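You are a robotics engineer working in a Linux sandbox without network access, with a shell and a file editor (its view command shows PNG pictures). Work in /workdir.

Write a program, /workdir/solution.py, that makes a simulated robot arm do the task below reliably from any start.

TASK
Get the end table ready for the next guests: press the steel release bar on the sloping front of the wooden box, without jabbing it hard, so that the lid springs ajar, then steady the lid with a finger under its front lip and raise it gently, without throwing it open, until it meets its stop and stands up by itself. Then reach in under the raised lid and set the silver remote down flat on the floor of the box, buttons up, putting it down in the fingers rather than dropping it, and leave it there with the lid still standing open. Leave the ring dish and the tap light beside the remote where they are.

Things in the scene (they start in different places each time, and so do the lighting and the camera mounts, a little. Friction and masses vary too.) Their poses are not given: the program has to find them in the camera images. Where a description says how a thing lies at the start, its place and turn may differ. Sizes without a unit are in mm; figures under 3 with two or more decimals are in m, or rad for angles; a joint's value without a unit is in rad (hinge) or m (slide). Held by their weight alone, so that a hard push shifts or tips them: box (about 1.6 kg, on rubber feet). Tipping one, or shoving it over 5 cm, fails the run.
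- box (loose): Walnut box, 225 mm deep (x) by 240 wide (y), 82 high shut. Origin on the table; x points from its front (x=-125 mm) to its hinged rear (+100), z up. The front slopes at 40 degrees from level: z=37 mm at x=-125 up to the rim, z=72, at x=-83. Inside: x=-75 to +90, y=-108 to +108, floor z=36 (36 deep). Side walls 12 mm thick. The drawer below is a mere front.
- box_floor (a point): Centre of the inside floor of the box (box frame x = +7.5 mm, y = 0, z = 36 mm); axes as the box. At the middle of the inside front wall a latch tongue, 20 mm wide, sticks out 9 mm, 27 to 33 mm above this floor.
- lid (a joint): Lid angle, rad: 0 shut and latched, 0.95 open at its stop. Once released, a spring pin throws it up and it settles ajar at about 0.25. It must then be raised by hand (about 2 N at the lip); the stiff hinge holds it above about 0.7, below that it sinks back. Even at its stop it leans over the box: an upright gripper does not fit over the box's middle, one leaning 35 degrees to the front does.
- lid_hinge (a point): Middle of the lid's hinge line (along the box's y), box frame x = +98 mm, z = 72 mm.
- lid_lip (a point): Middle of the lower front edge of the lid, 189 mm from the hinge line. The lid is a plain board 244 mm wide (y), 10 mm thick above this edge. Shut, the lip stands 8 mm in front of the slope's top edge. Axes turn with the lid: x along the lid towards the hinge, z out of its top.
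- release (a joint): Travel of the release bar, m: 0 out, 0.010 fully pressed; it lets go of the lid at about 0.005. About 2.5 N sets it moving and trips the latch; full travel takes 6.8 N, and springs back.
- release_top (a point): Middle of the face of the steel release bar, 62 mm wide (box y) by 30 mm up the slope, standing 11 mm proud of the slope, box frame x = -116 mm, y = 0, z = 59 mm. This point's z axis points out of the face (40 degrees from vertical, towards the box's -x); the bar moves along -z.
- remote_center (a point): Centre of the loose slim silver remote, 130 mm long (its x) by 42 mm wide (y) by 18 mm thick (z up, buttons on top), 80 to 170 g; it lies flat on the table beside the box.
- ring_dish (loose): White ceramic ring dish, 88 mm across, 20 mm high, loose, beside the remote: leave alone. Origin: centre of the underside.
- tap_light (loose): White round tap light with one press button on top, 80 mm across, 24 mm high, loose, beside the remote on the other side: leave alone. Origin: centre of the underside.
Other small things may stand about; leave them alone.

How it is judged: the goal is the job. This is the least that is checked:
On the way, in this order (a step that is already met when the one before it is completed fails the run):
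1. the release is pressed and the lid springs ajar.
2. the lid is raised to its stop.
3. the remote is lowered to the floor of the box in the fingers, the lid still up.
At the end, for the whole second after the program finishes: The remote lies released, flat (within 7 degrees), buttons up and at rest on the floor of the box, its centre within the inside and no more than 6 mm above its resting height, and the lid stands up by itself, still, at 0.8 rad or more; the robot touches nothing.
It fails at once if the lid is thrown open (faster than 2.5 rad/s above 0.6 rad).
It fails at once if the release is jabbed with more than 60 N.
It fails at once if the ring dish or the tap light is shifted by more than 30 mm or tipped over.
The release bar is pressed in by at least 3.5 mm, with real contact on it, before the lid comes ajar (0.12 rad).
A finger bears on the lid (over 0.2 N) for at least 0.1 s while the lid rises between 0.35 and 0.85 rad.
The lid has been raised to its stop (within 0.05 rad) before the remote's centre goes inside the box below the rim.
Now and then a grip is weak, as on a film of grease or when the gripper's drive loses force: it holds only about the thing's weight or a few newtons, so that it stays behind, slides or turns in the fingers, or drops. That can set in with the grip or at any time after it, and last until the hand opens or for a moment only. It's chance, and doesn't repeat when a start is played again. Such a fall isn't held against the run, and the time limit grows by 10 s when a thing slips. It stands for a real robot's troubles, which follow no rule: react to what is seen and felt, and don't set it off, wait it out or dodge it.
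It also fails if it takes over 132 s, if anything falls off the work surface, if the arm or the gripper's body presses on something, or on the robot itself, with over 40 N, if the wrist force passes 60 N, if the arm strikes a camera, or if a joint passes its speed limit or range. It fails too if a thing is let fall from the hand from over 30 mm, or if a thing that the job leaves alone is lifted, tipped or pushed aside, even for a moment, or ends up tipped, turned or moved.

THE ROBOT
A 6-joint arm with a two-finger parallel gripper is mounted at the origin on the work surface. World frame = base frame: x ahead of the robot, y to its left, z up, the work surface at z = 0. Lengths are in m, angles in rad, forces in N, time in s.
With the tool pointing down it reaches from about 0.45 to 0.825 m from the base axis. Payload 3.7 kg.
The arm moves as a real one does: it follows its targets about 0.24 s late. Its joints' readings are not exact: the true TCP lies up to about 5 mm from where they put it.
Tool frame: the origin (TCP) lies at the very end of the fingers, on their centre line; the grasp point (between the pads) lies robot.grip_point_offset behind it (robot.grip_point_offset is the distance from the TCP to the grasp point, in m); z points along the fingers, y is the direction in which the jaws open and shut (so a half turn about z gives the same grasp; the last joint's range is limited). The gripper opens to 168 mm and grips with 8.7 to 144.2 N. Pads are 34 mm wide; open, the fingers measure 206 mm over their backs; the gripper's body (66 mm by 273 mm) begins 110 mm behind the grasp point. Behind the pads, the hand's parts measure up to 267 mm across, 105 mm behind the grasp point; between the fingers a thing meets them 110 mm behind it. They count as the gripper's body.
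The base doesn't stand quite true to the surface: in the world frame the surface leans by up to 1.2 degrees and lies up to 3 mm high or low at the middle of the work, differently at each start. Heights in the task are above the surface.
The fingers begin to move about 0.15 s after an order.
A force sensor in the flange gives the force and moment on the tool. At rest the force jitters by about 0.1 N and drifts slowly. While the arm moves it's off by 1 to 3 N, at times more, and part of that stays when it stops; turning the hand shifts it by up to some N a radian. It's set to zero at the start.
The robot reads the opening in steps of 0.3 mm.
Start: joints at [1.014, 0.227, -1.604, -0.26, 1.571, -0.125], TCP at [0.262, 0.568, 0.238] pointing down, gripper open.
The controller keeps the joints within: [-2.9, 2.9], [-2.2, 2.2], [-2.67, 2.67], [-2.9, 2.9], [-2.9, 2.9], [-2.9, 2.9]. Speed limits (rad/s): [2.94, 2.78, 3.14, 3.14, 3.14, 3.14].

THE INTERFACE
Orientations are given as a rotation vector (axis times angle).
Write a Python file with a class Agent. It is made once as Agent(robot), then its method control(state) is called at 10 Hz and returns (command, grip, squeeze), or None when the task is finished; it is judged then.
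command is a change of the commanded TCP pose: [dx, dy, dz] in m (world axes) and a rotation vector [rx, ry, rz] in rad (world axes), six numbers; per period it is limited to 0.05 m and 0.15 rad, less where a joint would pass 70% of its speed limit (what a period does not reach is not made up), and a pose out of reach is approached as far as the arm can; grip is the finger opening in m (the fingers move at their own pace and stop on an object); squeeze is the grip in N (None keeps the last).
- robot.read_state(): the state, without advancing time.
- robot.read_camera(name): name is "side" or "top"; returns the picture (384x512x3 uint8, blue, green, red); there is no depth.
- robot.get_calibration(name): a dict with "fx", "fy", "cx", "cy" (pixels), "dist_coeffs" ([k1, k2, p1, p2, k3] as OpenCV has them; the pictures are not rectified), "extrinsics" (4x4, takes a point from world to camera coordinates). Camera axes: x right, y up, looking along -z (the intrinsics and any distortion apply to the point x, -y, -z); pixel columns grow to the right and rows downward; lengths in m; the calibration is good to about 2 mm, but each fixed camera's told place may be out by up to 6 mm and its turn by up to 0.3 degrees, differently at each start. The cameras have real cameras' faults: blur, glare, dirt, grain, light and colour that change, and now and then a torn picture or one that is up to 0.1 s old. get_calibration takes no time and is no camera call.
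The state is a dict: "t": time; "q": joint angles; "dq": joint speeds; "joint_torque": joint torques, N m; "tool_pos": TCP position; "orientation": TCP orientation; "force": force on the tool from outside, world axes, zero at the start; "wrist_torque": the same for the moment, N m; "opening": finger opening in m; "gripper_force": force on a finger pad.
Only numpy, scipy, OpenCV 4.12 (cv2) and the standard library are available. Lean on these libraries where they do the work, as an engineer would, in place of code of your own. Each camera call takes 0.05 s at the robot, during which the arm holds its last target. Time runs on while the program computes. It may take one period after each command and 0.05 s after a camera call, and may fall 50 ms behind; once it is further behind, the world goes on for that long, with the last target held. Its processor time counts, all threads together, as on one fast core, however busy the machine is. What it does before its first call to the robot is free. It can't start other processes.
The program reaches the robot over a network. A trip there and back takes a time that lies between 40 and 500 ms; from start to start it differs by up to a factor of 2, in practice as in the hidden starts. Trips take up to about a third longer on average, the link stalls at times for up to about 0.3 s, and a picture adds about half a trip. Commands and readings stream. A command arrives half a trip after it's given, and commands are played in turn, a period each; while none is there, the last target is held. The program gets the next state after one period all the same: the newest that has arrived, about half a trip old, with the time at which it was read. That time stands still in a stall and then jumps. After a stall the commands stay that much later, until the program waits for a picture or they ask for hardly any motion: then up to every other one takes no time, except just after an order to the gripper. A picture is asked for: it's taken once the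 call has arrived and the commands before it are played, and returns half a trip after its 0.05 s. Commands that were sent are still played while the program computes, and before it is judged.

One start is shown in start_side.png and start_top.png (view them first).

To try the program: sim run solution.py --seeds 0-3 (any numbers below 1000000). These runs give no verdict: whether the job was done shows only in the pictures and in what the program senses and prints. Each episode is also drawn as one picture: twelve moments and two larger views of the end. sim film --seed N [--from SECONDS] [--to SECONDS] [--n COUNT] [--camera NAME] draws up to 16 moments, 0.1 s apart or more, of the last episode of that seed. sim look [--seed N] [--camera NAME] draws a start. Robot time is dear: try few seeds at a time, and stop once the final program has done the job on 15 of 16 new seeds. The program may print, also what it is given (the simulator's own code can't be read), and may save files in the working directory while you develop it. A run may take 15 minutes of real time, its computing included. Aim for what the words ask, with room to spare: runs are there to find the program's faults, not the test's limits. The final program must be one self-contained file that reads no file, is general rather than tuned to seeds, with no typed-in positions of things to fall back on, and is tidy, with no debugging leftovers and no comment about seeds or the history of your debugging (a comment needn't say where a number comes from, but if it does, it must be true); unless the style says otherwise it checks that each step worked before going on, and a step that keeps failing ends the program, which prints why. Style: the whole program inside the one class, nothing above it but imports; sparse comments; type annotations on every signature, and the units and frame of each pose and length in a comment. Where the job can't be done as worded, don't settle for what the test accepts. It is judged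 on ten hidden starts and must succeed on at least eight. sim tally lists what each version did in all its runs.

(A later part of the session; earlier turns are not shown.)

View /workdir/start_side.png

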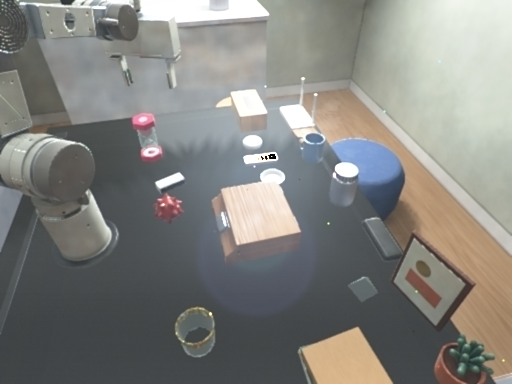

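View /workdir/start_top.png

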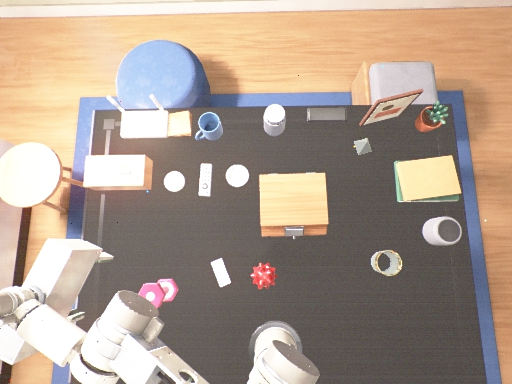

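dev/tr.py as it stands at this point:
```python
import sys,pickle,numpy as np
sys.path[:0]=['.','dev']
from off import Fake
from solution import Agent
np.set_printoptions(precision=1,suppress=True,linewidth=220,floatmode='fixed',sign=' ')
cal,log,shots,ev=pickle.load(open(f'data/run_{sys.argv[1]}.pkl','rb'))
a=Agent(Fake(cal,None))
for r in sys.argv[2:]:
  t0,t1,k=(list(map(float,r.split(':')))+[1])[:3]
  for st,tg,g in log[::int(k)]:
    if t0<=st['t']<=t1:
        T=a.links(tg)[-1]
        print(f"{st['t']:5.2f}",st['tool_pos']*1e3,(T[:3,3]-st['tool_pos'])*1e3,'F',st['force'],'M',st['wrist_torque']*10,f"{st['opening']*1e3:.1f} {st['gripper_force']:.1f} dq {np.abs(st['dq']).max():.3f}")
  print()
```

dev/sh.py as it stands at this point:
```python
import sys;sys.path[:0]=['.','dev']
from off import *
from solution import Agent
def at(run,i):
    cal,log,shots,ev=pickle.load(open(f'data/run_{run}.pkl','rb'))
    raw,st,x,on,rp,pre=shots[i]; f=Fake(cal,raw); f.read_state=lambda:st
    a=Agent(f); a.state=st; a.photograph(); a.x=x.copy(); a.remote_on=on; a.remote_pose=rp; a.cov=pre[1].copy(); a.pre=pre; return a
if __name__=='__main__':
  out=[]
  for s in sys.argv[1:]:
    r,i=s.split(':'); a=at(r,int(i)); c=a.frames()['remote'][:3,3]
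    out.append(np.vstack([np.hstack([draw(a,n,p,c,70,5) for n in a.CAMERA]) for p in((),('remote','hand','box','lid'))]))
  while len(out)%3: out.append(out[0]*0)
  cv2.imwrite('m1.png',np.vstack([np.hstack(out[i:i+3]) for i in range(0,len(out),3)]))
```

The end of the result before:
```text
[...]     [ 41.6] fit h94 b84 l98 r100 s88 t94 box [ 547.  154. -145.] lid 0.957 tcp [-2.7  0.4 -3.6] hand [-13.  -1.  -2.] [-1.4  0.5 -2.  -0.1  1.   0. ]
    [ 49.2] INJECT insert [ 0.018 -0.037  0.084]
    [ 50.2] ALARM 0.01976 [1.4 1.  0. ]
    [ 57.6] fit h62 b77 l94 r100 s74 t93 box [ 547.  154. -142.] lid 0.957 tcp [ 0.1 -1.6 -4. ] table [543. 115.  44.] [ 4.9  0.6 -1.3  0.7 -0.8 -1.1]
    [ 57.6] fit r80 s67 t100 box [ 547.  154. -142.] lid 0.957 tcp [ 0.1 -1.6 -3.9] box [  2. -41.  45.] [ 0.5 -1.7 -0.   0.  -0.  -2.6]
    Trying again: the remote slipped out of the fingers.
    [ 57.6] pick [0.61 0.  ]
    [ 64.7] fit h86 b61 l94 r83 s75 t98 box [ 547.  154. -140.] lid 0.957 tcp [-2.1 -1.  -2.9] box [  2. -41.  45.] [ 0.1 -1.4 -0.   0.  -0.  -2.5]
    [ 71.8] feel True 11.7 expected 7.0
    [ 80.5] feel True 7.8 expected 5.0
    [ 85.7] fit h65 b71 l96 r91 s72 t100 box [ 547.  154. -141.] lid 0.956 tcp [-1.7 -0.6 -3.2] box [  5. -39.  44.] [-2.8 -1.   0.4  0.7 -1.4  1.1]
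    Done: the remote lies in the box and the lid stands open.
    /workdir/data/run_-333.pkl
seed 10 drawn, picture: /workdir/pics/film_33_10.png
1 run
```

View /workdir/pics/film_31_8.png

View /workdir/pics/film_32_9.png

```bash
cd /workdir; python3 dev/tr.py -758 38.4:40.5 63.5:65.2;  python3 dev/tr.py 3724 9.5:12.5:2 41.5:43.5 73:75 81:82.5; python3 dev/sh.py 3724:0 3724:4 2219:5
```

View /workdir/m1.png

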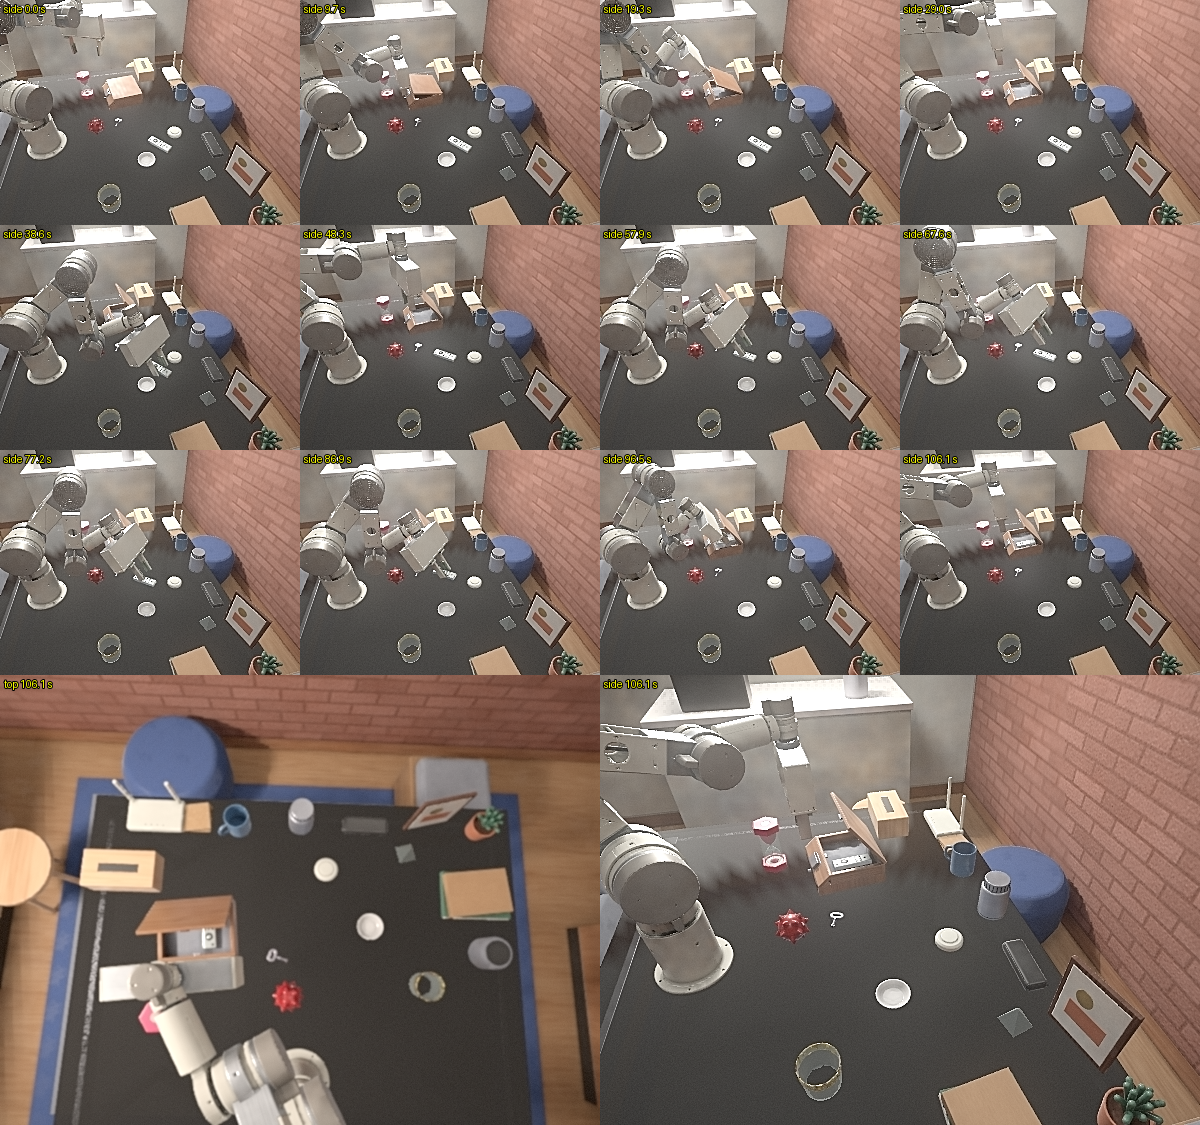

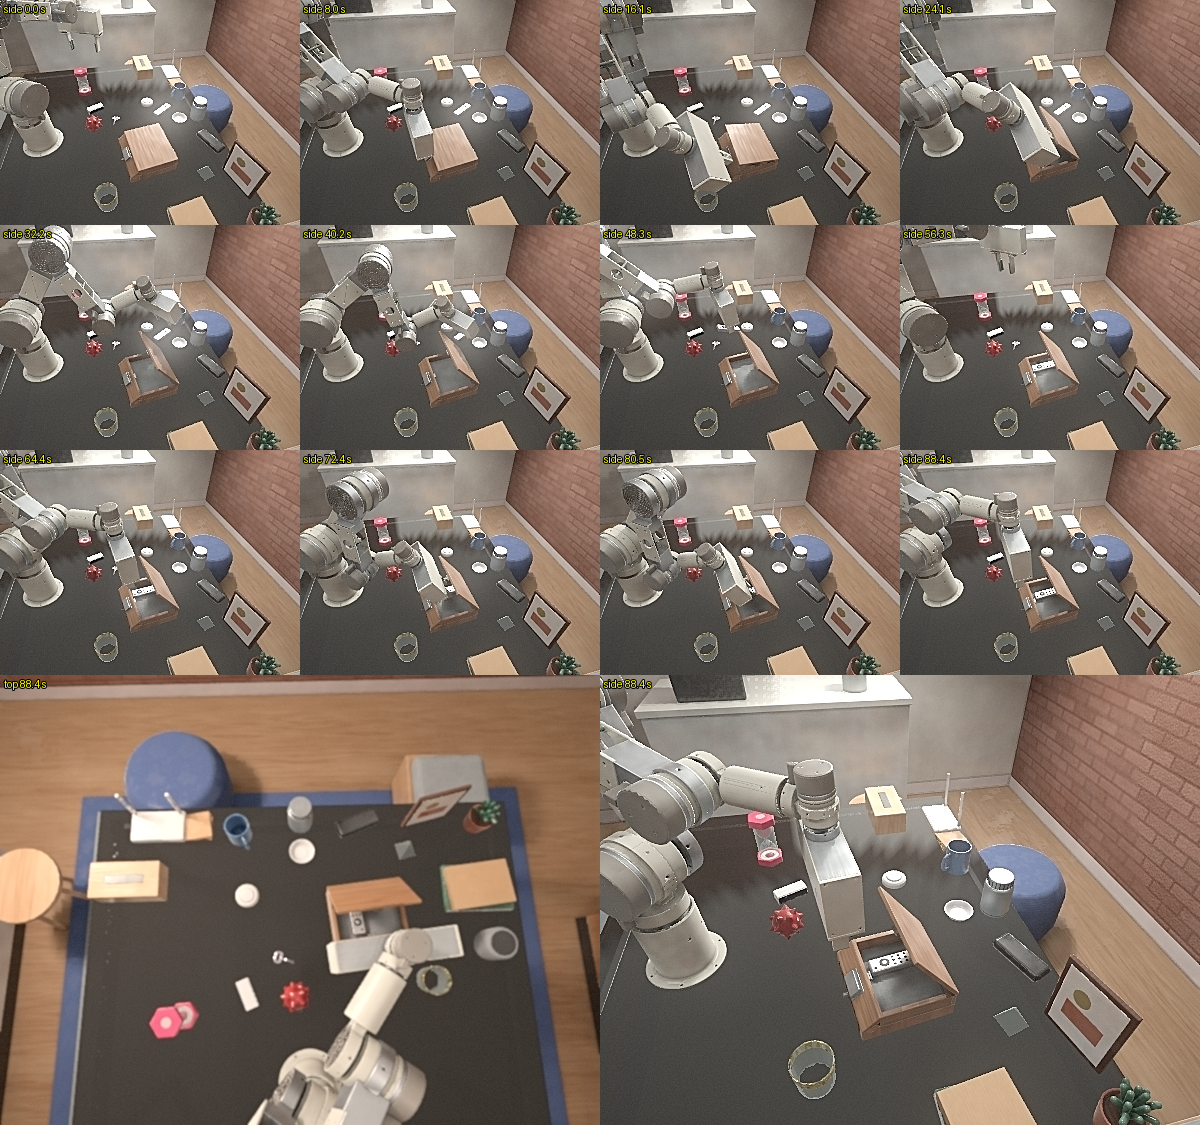

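```text
38.48 [ 599.0 -153.8   11.9] [-0.0  0.0 -1.5] F [ 0.0  7.5 -1.8] M [10.3  8.8 -0.2] 64.1 0.0 dq 0.004
38.58 [ 599.1 -153.8   11.9] [-0.1  0.0 -1.5] F [ 0.2  7.4 -2.1] M [10.3  8.9 -0.1] 64.1 0.0 dq 0.007
38.68 [ 599.1 -153.8   11.6] [-0.1  0.0 -1.5] F [ 0.7  7.7 -1.9] M [10.3  8.7 -0.2] 64.1 0.0 dq 0.014
38.78 [ 599.0 -153.8   11.0] [ 0.0  0.0 -1.5] F [ 0.1  7.7 -2.4] M [10.3  8.8 -0.2] 64.1 0.0 dq 0.015
38.88 [ 599.0 -153.8   10.8] [-0.0  0.0 -1.5] F [-0.3  7.7 -0.7] M [ 9.7  8.3 -0.3] 64.1 0.8 dq 0.011
38.98 [ 599.1 -153.8   10.7] [-0.1  0.0 -0.2] F [-2.0  8.4  1.6] M [ 9.6 10.7 -1.1] 64.1 1.6 dq 0.007
39.08 [ 599.1 -153.8   10.7] [-0.1  0.0  0.2] F [-2.7  8.7  2.6] M [ 9.5 12.0 -1.6] 63.8 2.1 dq 0.004
39.18 [ 599.2 -153.8   10.6] [-0.2  0.1  0.9] F [-5.1  9.7  5.3] M [ 8.8 15.3 -2.9] 63.8 3.6 dq 0.010
39.28 [ 599.2 -153.9   10.5] [-0.2  0.1  1.6] F [-9.0 11.3  9.9] M [ 8.4 21.2 -5.1] 63.8 6.0 dq 0.013
39.38 [ 599.3 -153.9   10.5] [-0.3  0.1  2.2] F [-11.9  13.0  13.7] M [ 9.7 24.8 -5.9] 63.8 7.8 dq 0.002
39.48 [ 599.3 -153.9   10.5] [-0.3  0.1  2.8] F [-11.9  12.9  12.3] M [10.5 26.0 -6.1] 63.8 7.2 dq 0.003
39.58 [ 599.3 -153.9   10.6] [-0.3  0.1  2.9] F [-7.7 10.6  5.3] M [10.6 20.9 -4.2] 63.8 3.9 dq 0.017
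39.68 [ 599.4 -153.9   10.9] [-0.4  0.1  2.6] F [-0.5  7.2 -2.0] M [10.3  9.1 -0.2] 64.1 0.1 dq 0.023
39.78 [ 599.4 -153.9   11.3] [-0.4  0.1  2.1] F [-0.4  7.3 -2.4] M [10.2  8.8 -0.1] 64.1 0.0 dq 0.026
39.80 [ 599.4 -153.9   11.4] [-0.4  0.1  2.0] F [-0.4  7.3 -2.4] M [10.3  8.9 -0.1] 64.1 0.0 dq 0.027
39.98 [ 599.2 -153.8   12.7] [-0.2  0.0  0.8] F [ 0.4  7.2 -2.7] M [10.2  8.8 -0.2] 64.1 0.0 dq 0.024
40.08 [ 599.2 -153.8   13.3] [-0.2  0.0  0.2] F [ 0.7  7.0 -2.8] M [10.2  8.7 -0.2] 64.1 0.0 dq 0.012
40.17 [ 599.1 -153.8   13.4] [-0.1  0.0  0.0] F [ 0.5  7.2 -2.3] M [10.2  8.8 -0.2] 64.1 0.0 dq 0.005
40.28 [ 599.0 -153.8   13.4] [-0.0  0.0  0.1] F [ 0.5  7.2 -2.5] M [10.2  8.8 -0.3] 61.4 0.0 dq 0.002
40.38 [ 599.0 -153.8   13.4] [ 0.0 -0.0  0.1] F [ 0.3  7.2 -2.3] M [10.2  8.8 -0.2] 49.6 0.0 dq 0.002
40.48 [ 599.0 -153.7   13.4] [ 0.1 -0.1  2.1] F [ 0.5  7.4 -2.7] M [10.7  8.6 -0.1] 42.0 20.0 dq 0.002

63.57 [546.6 -33.3  12.0] [-0.3 -0.2  2.1] F [ 0.1  7.2 -2.5] M [ 9.7 12.2 -0.3] 64.1 0.0 dq 0.032
63.67 [546.5 -33.3  12.8] [-0.2 -0.2  1.4] F [-0.1  6.8 -2.8] M [ 9.5 12.2 -0.2] 64.1 0.0 dq 0.030
63.76 [546.5 -33.2  13.4] [-0.2 -0.3  0.8] F [-0.4  6.7 -2.6] M [ 9.6 12.1 -0.3] 64.1 0.0 dq 0.025
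63.87 [546.5 -33.2  13.9] [-0.2 -0.3  0.3] F [-0.5  6.7 -2.5] M [ 9.6 12.2 -0.3] 64.1 0.0 dq 0.014
63.96 [546.5 -33.2  14.1] [-0.1 -0.3  0.1] F [-0.6  6.6 -2.7] M [ 9.6 12.2 -0.2] 57.8 0.0 dq 0.005
64.07 [546.4 -33.3  14.1] [-0.1 -0.2  0.1] F [ 0.4  5.9 -3.2] M [ 11.8   9.0   1.8] 42.0 1.4 dq 0.027
64.16 [546.4 -33.3  14.1] [ 0.0 -0.2  2.1] F [-0.2  6.8 -2.7] M [  9.9  11.7   0.2] 42.0 20.0 dq 0.002
64.27 [546.3 -33.4  14.1] [ 0.2 -0.1  6.2] F [-0.3  6.7 -2.8] M [ 9.9 11.9 -0.0] 42.0 16.4 dq 0.002
64.36 [546.3 -33.4  14.1] [ 0.4 -0.1 12.3] F [-0.4  6.6 -2.7] M [ 10.2  12.1   0.1] 42.0 10.4 dq 0.001
64.46 [546.3 -33.4  14.1] [ 0.6 -0.1 20.3] F [-0.4  6.7 -2.9] M [ 10.2  12.2   0.0] 42.0 10.3 dq 0.001
64.56 [546.3 -33.4  14.1] [ 0.6 -0.1 30.4] F [-0.3  6.5 -3.2] M [10.2 12.4 -0.0] 42.0 10.3 dq 0.012
64.66 [546.0 -33.4  14.5] [ 0.8 -0.1 39.0] F [-0.1  6.6 -4.4] M [10.7 13.5 -0.2] 42.0 10.3 dq 0.060
64.77 [546.0 -33.4  17.0] [ 0.6 -0.1 43.4] F [-0.0  7.4 -4.4] M [10.7 13.5 -0.3] 42.0 10.3 dq 0.144
64.87 [546.3 -33.4  21.5] [ 0.1 -0.1 43.9] F [-0.7  7.2 -4.1] M [10.7 13.5 -0.3] 41.6 10.3 dq 0.229
64.97 [546.6 -33.4  28.1] [-0.3 -0.1 40.3] F [-0.6  6.3 -3.6] M [ 9.6 12.7 -0.4] 36.5 0.0 dq 0.315
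65.07 [547.1 -33.4  36.7] [-0.8 -0.1 31.7] F [-0.3  8.0 -3.1] M [ 9.7 12.3 -0.3] 7.9 0.0 dq 0.377
65.16 [547.4 -33.4  45.2] [-1.1 -0.1 23.2] F [-1.1  6.6 -2.9] M [ 9.5 12.1 -0.3] 1.2 0.0 dq 0.382

 9.57 [ 397.2 -218.9   65.6] [ 2.0  0.2 -2.4] F [-1.5 -1.9  0.2] M [-0.3 -0.3  0.4] 0.6 0.0 dq 0.012
 9.76 [ 397.3 -218.5   64.5] [ 2.4 -0.1 -2.1] F [-2.1 -1.7  0.4] M [-0.3 -0.3  0.5] 0.6 0.0 dq 0.025
 9.97 [ 397.9 -218.4   63.5] [ 0.8 -0.3  0.4] F [-4.7  0.3  2.0] M [ 3.8  7.3  0.5] 0.6 1.8 dq 0.024
10.17 [ 398.6 -218.4   62.8] [ 0.5 -0.3  0.4] F [-5.9  0.2  1.4] M [ 4.8  9.6  0.5] 0.3 1.6 dq 0.017
10.37 [ 399.3 -218.5   62.3] [ 0.8 -0.0 -0.3] F [-5.8  0.2  0.5] M [  4.8  11.2   0.4] 0.3 1.6 dq 0.019
10.56 [ 399.6 -218.7   63.0] [ 2.1  0.3 -2.9] F [-2.3 -1.4 -0.5] M [-0.1  1.0  0.5] 0.6 0.2 dq 0.030
10.77 [ 399.8 -218.9   63.9] [ 2.9  0.6 -5.0] F [-1.9 -1.9 -0.2] M [-0.3 -0.4  0.5] 0.6 0.0 dq 0.003
10.97 [ 400.0 -218.8   62.5] [ 3.1  0.6 -4.0] F [-3.0  0.1  3.4] M [ 4.2  2.2  0.7] 0.6 1.6 dq 0.047
11.17 [ 401.4 -218.6   60.6] [ 1.7  0.4 -2.2] F [-3.0 -0.8  3.8] M [ 1.9  0.5  0.7] 0.6 1.6 dq 0.046
11.35 [ 402.4 -218.4   59.4] [ 0.7  0.2 -1.0] F [-3.5 -1.6  4.7] M [-0.3  3.1  0.5] 0.6 2.4 dq 0.028
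11.57 [ 403.0 -218.4   58.7] [-3.5 -0.4  4.5] F [-3.8 -1.9  4.7] M [-0.8  3.7  0.5] 0.6 2.6 dq 0.010
11.77 [ 403.1 -218.4   58.6] [-8.3 -1.2 16.8] F [-4.0 -1.9  5.0] M [-0.4  4.2  0.5] 0.6 2.6 dq 0.002
11.97 [ 403.0 -218.4   58.7] [-12.0  -1.5  33.0] F [-4.0 -2.4  4.3] M [-0.7  5.3  0.5] 0.6 2.6 dq 0.029
12.17 [ 400.1 -218.6   62.5] [-9.3 -1.2 39.1] F [-3.8 -2.5  0.4] M [-3.6  5.7  0.0] 0.6 1.5 dq 0.187
12.37 [ 395.2 -218.9   73.2] [-4.4 -0.8 30.3] F [-1.5 -1.3 -0.5] M [-0.3 -0.1  0.5] 0.6 0.0 dq 0.326

41.58 [ 700.0  114.6   10.1] [ 0.0  0.0 -1.6] F [-1.1 -1.7 -0.5] M [-8.1 11.2  0.4] 64.1 0.0 dq 0.003
41.68 [ 700.0  114.6   10.0] [-0.0  0.0 -1.6] F [-1.2 -1.4 -0.3] M [-8.0 11.3  0.4] 64.1 0.0 dq 0.008
41.78 [ 700.0  114.6    9.7] [-0.0  0.0 -1.6] F [-1.2 -1.5 -0.3] M [-8.1 11.2  0.2] 64.1 0.0 dq 0.011
41.88 [ 700.0  114.6    9.3] [-0.0  0.0 -1.6] F [-1.1 -1.4  0.0] M [-8.0 11.3  0.4] 64.1 0.0 dq 0.013
41.98 [ 699.9  114.6    8.9] [ 0.0  0.0 -1.6] F [-1.0 -1.8 -0.1] M [-8.0 11.0  0.4] 64.1 0.2 dq 0.009
42.08 [ 700.0  114.6    8.8] [-0.0  0.0 -1.6] F [-3.1 -2.2  2.5] M [-8.0 13.3  1.0] 64.1 1.3 dq 0.005
42.17 [ 700.1  114.6    8.8] [-0.1  0.0 -0.3] F [-4.5 -2.4  3.6] M [-7.9 14.8  1.5] 64.1 1.8 dq 0.003
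42.28 [ 700.1  114.6    8.7] [-0.1 -0.0  0.2] F [-5.7 -2.5  5.5] M [-6.8 17.0  2.5] 64.1 2.7 dq 0.005
42.38 [ 700.2  114.6    8.7] [-0.2 -0.0  0.8] F [-8.8 -2.8  8.5] M [-4.7 21.1  4.5] 64.1 4.3 dq 0.009
42.48 [ 700.3  114.7    8.6] [-0.3 -0.0  1.5] F [-13.0  -3.3  13.0] M [-2.0 27.5  7.4] 64.1 6.5 dq 0.011
42.58 [ 700.3  114.7    8.5] [-0.4 -0.0  2.2] F [-16.6  -4.4  16.9] M [-1.9 33.0  9.1] 64.1 8.3 dq 0.009
42.68 [ 700.4  114.7    8.5] [-0.4 -0.0  2.8] F [-17.5  -4.6  17.2] M [-2.1 34.8  9.6] 64.1 8.7 dq 0.001
42.78 [ 700.4  114.7    8.7] [-0.4 -0.0  2.8] F [-11.0  -2.8  10.0] M [-2.7 25.2  6.9] 64.1 5.0 dq 0.009
42.88 [ 700.4  114.7    8.8] [-0.4 -0.1  2.7] F [-4.9 -2.5  3.7] M [-6.3 16.7  2.8] 64.1 2.0 dq 0.018
42.98 [ 700.5  114.6    9.0] [-0.5  0.0  2.5] F [-0.8 -1.7 -0.2] M [-8.1 11.2  0.3] 64.1 0.0 dq 0.020
43.08 [ 700.3  114.6    9.6] [-0.3  0.0  1.9] F [-0.8 -1.5 -0.9] M [-8.1 11.3  0.3] 64.1 0.0 dq 0.025
43.17 [ 700.2  114.6   10.3] [-0.2  0.0  1.2] F [-1.0 -1.5 -0.5] M [-8.0 11.2  0.3] 64.1 0.0 dq 0.024
43.28 [ 700.2  114.6   11.0] [-0.2  0.0  0.5] F [-1.0 -1.2 -0.9] M [-8.0 11.1  0.3] 64.1 0.0 dq 0.016
43.37 [ 700.1  114.6   11.3] [-0.2  0.0  0.2] F [-0.9 -1.0 -0.9] M [-8.0 11.1  0.2] 63.8 0.0 dq 0.009
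43.48 [ 700.0  114.6   11.4] [-0.1  0.0  0.1] F [-0.7 -1.1 -0.9] M [-8.1 11.1  0.3] 50.8 0.0 dq 0.003

73.04 [ 535.0 -150.7   49.4] [ 0.0 -0.0 -1.5] F [-1.9 -2.0 -0.4] M [-1.7 13.6  0.6] 64.1 0.0 dq 0.007
73.14 [ 535.0 -150.8   49.4] [ 0.0 -0.0 -1.5] F [-2.1 -2.1 -0.6] M [-1.5 13.5  0.6] 64.1 0.0 dq 0.005
73.24 [ 535.1 -150.8   49.3] [-0.0  0.0 -1.5] F [-2.0 -2.1 -0.4] M [-1.6 13.5  0.6] 64.1 0.0 dq 0.011
73.34 [ 535.1 -150.8   49.0] [-0.0  0.0 -1.5] F [-2.4 -2.4 -0.2] M [-1.6 13.5  0.6] 64.1 0.0 dq 0.016
73.44 [ 535.1 -150.8   48.6] [-0.0  0.0 -1.5] F [-2.2 -1.8  0.7] M [-1.8 12.5  0.6] 64.1 0.5 dq 0.016
73.53 [ 535.1 -150.8   48.5] [-0.1  0.1 -0.2] F [-3.2 -1.7  2.7] M [-1.2 12.4  1.0] 64.1 1.5 dq 0.013
73.64 [ 535.2 -150.9   48.3] [-0.1  0.1  0.3] F [-4.2 -0.9  4.9] M [-0.4 12.2  1.3] 63.8 2.5 dq 0.008
73.74 [ 535.2 -150.9   48.3] [-0.2  0.1  1.0] F [-5.2 -0.4  5.7] M [  0.1  12.5   1.4] 63.8 3.0 dq 0.007
73.84 [ 535.2 -150.9   48.2] [-0.2  0.1  1.6] F [-5.9 -0.3  6.7] M [  0.8  13.2   1.8] 63.8 3.5 dq 0.008
73.94 [ 535.3 -150.9   48.1] [-0.3  0.1  2.3] F [-7.2  0.5  8.7] M [  1.8  13.8   2.3] 63.8 4.5 dq 0.011
74.04 [ 535.3 -150.9   48.1] [-0.3  0.2  3.0] F [-7.7  1.0  9.5] M [  2.1  13.4   2.4] 63.8 5.0 dq 0.001
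74.14 [ 535.3 -151.0   48.2] [-0.3  0.2  3.0] F [-7.0  0.7  6.1] M [  2.9  16.6   2.4] 63.8 3.4 dq 0.019
74.24 [ 535.4 -151.0   48.5] [-0.4  0.2  2.8] F [-4.4 -0.5  2.0] M [  1.1  15.5   1.6] 63.8 1.3 dq 0.029
74.34 [ 535.4 -151.0   48.9] [-0.4  0.3  2.4] F [-2.3 -2.3 -0.6] M [-1.7 13.5  0.5] 64.1 0.0 dq 0.032
74.44 [ 535.3 -150.9   49.5] [-0.3  0.2  1.7] F [-1.9 -2.1 -0.5] M [-1.6 13.5  0.5] 64.1 0.0 dq 0.034
74.54 [ 535.2 -150.9   50.2] [-0.2  0.1  1.0] F [-1.8 -1.8 -0.5] M [-1.6 13.5  0.5] 64.1 0.0 dq 0.033
74.63 [ 535.2 -150.9   50.8] [-0.2  0.1  0.5] F [-1.7 -2.2 -1.0] M [-1.6 13.5  0.6] 64.1 0.0 dq 0.024
74.74 [ 535.2 -150.9   51.2] [-0.1  0.1  0.1] F [-2.3 -2.1 -0.3] M [-1.6 13.4  0.4] 62.3 0.0 dq 0.011
74.83 [ 535.1 -150.8   51.2] [-0.1  0.0  0.0] F [-1.9 -2.2 -0.6] M [-1.6 13.5  0.4] 50.8 0.0 dq 0.004
74.93 [ 535.0 -150.8   51.2] [ 0.0  0.0  2.1] F [-1.7 -2.2 -0.3] M [-1.8 13.3  0.5] 42.0 19.9 dq 0.002

81.04 [ 545.5 -164.8   51.8] [ 0.0 -0.0 -1.5] F [-2.3 -1.6 -0.9] M [-2.0 14.8  0.4] 42.0 19.9 dq 0.004
81.14 [ 545.6 -164.8   51.9] [ 0.0 -0.0 -1.6] F [-2.4 -1.4 -0.3] M [-2.0 14.8  0.3] 42.0 19.9 dq 0.002
81.23 [ 545.6 -164.8   51.9] [-0.0  0.0 -1.6] F [-2.4 -1.4 -0.5] M [-2.0 14.7  0.4] 42.0 19.9 dq 0.005
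81.34 [ 545.7 -164.9   51.7] [-0.1  0.0 -1.5] F [-2.5 -1.2 -0.4] M [-2.0 14.7  0.4] 42.0 19.9 dq 0.016
81.44 [ 545.7 -164.9   51.2] [-0.1  0.0 -1.5] F [-2.7 -1.2  2.8] M [-0.9 11.9  0.8] 42.0 19.9 dq 0.028
81.53 [ 545.9 -165.0   51.2] [-0.3  0.2 -0.2] F [-3.2 -0.6  5.8] M [ 1.2  9.1  1.4] 42.0 20.0 dq 0.016
81.64 [ 546.0 -165.1   51.2] [-0.5  0.2 -0.2] F [-3.6 -1.0  7.2] M [ 1.3  8.1  1.4] 42.0 20.0 dq 0.007
81.74 [ 546.1 -165.1   51.2] [-0.5  0.3 -0.2] F [-3.6 -0.8  7.1] M [ 1.4  7.9  1.3] 42.0 20.0 dq 0.003
81.84 [ 546.1 -165.1   51.2] [-0.5  0.3 -0.2] F [-3.6 -0.6  7.4] M [ 1.5  7.7  1.3] 42.0 20.0 dq 0.004
81.92 [ 546.2 -165.1   51.2] [-0.6  0.3 -0.2] F [-3.8 -0.8  8.1] M [ 1.6  7.2  1.3] 42.0 20.0 dq 0.010
82.03 [ 546.3 -165.1   51.2] [-0.7  0.3 -0.2] F [-4.5 -0.7  9.4] M [ 1.2  6.2  1.0] 42.0 20.0 dq 0.000
82.13 [ 546.3 -165.1   51.2] [-0.7  0.3 -0.2] F [-2.9 -0.9  5.3] M [ 0.5  7.7  0.8] 42.0 20.0 dq 0.013
82.23 [ 546.2 -165.1   51.2] [-0.6  0.3 -0.2] F [-1.9 -0.5  0.6] M [-1.4 12.4  0.5] 42.6 0.0 dq 0.026
82.33 [ 546.0 -165.1   50.9] [-0.4  0.3  0.1] F [-2.5 -1.4 -0.0] M [-1.9 13.6  0.4] 53.8 0.0 dq 0.006
82.44 [ 545.9 -165.0   50.9] [-0.2  0.1  2.5] F [-2.5 -1.4 -0.5] M [-1.9 13.6  0.4] 62.9 0.0 dq 0.006
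```

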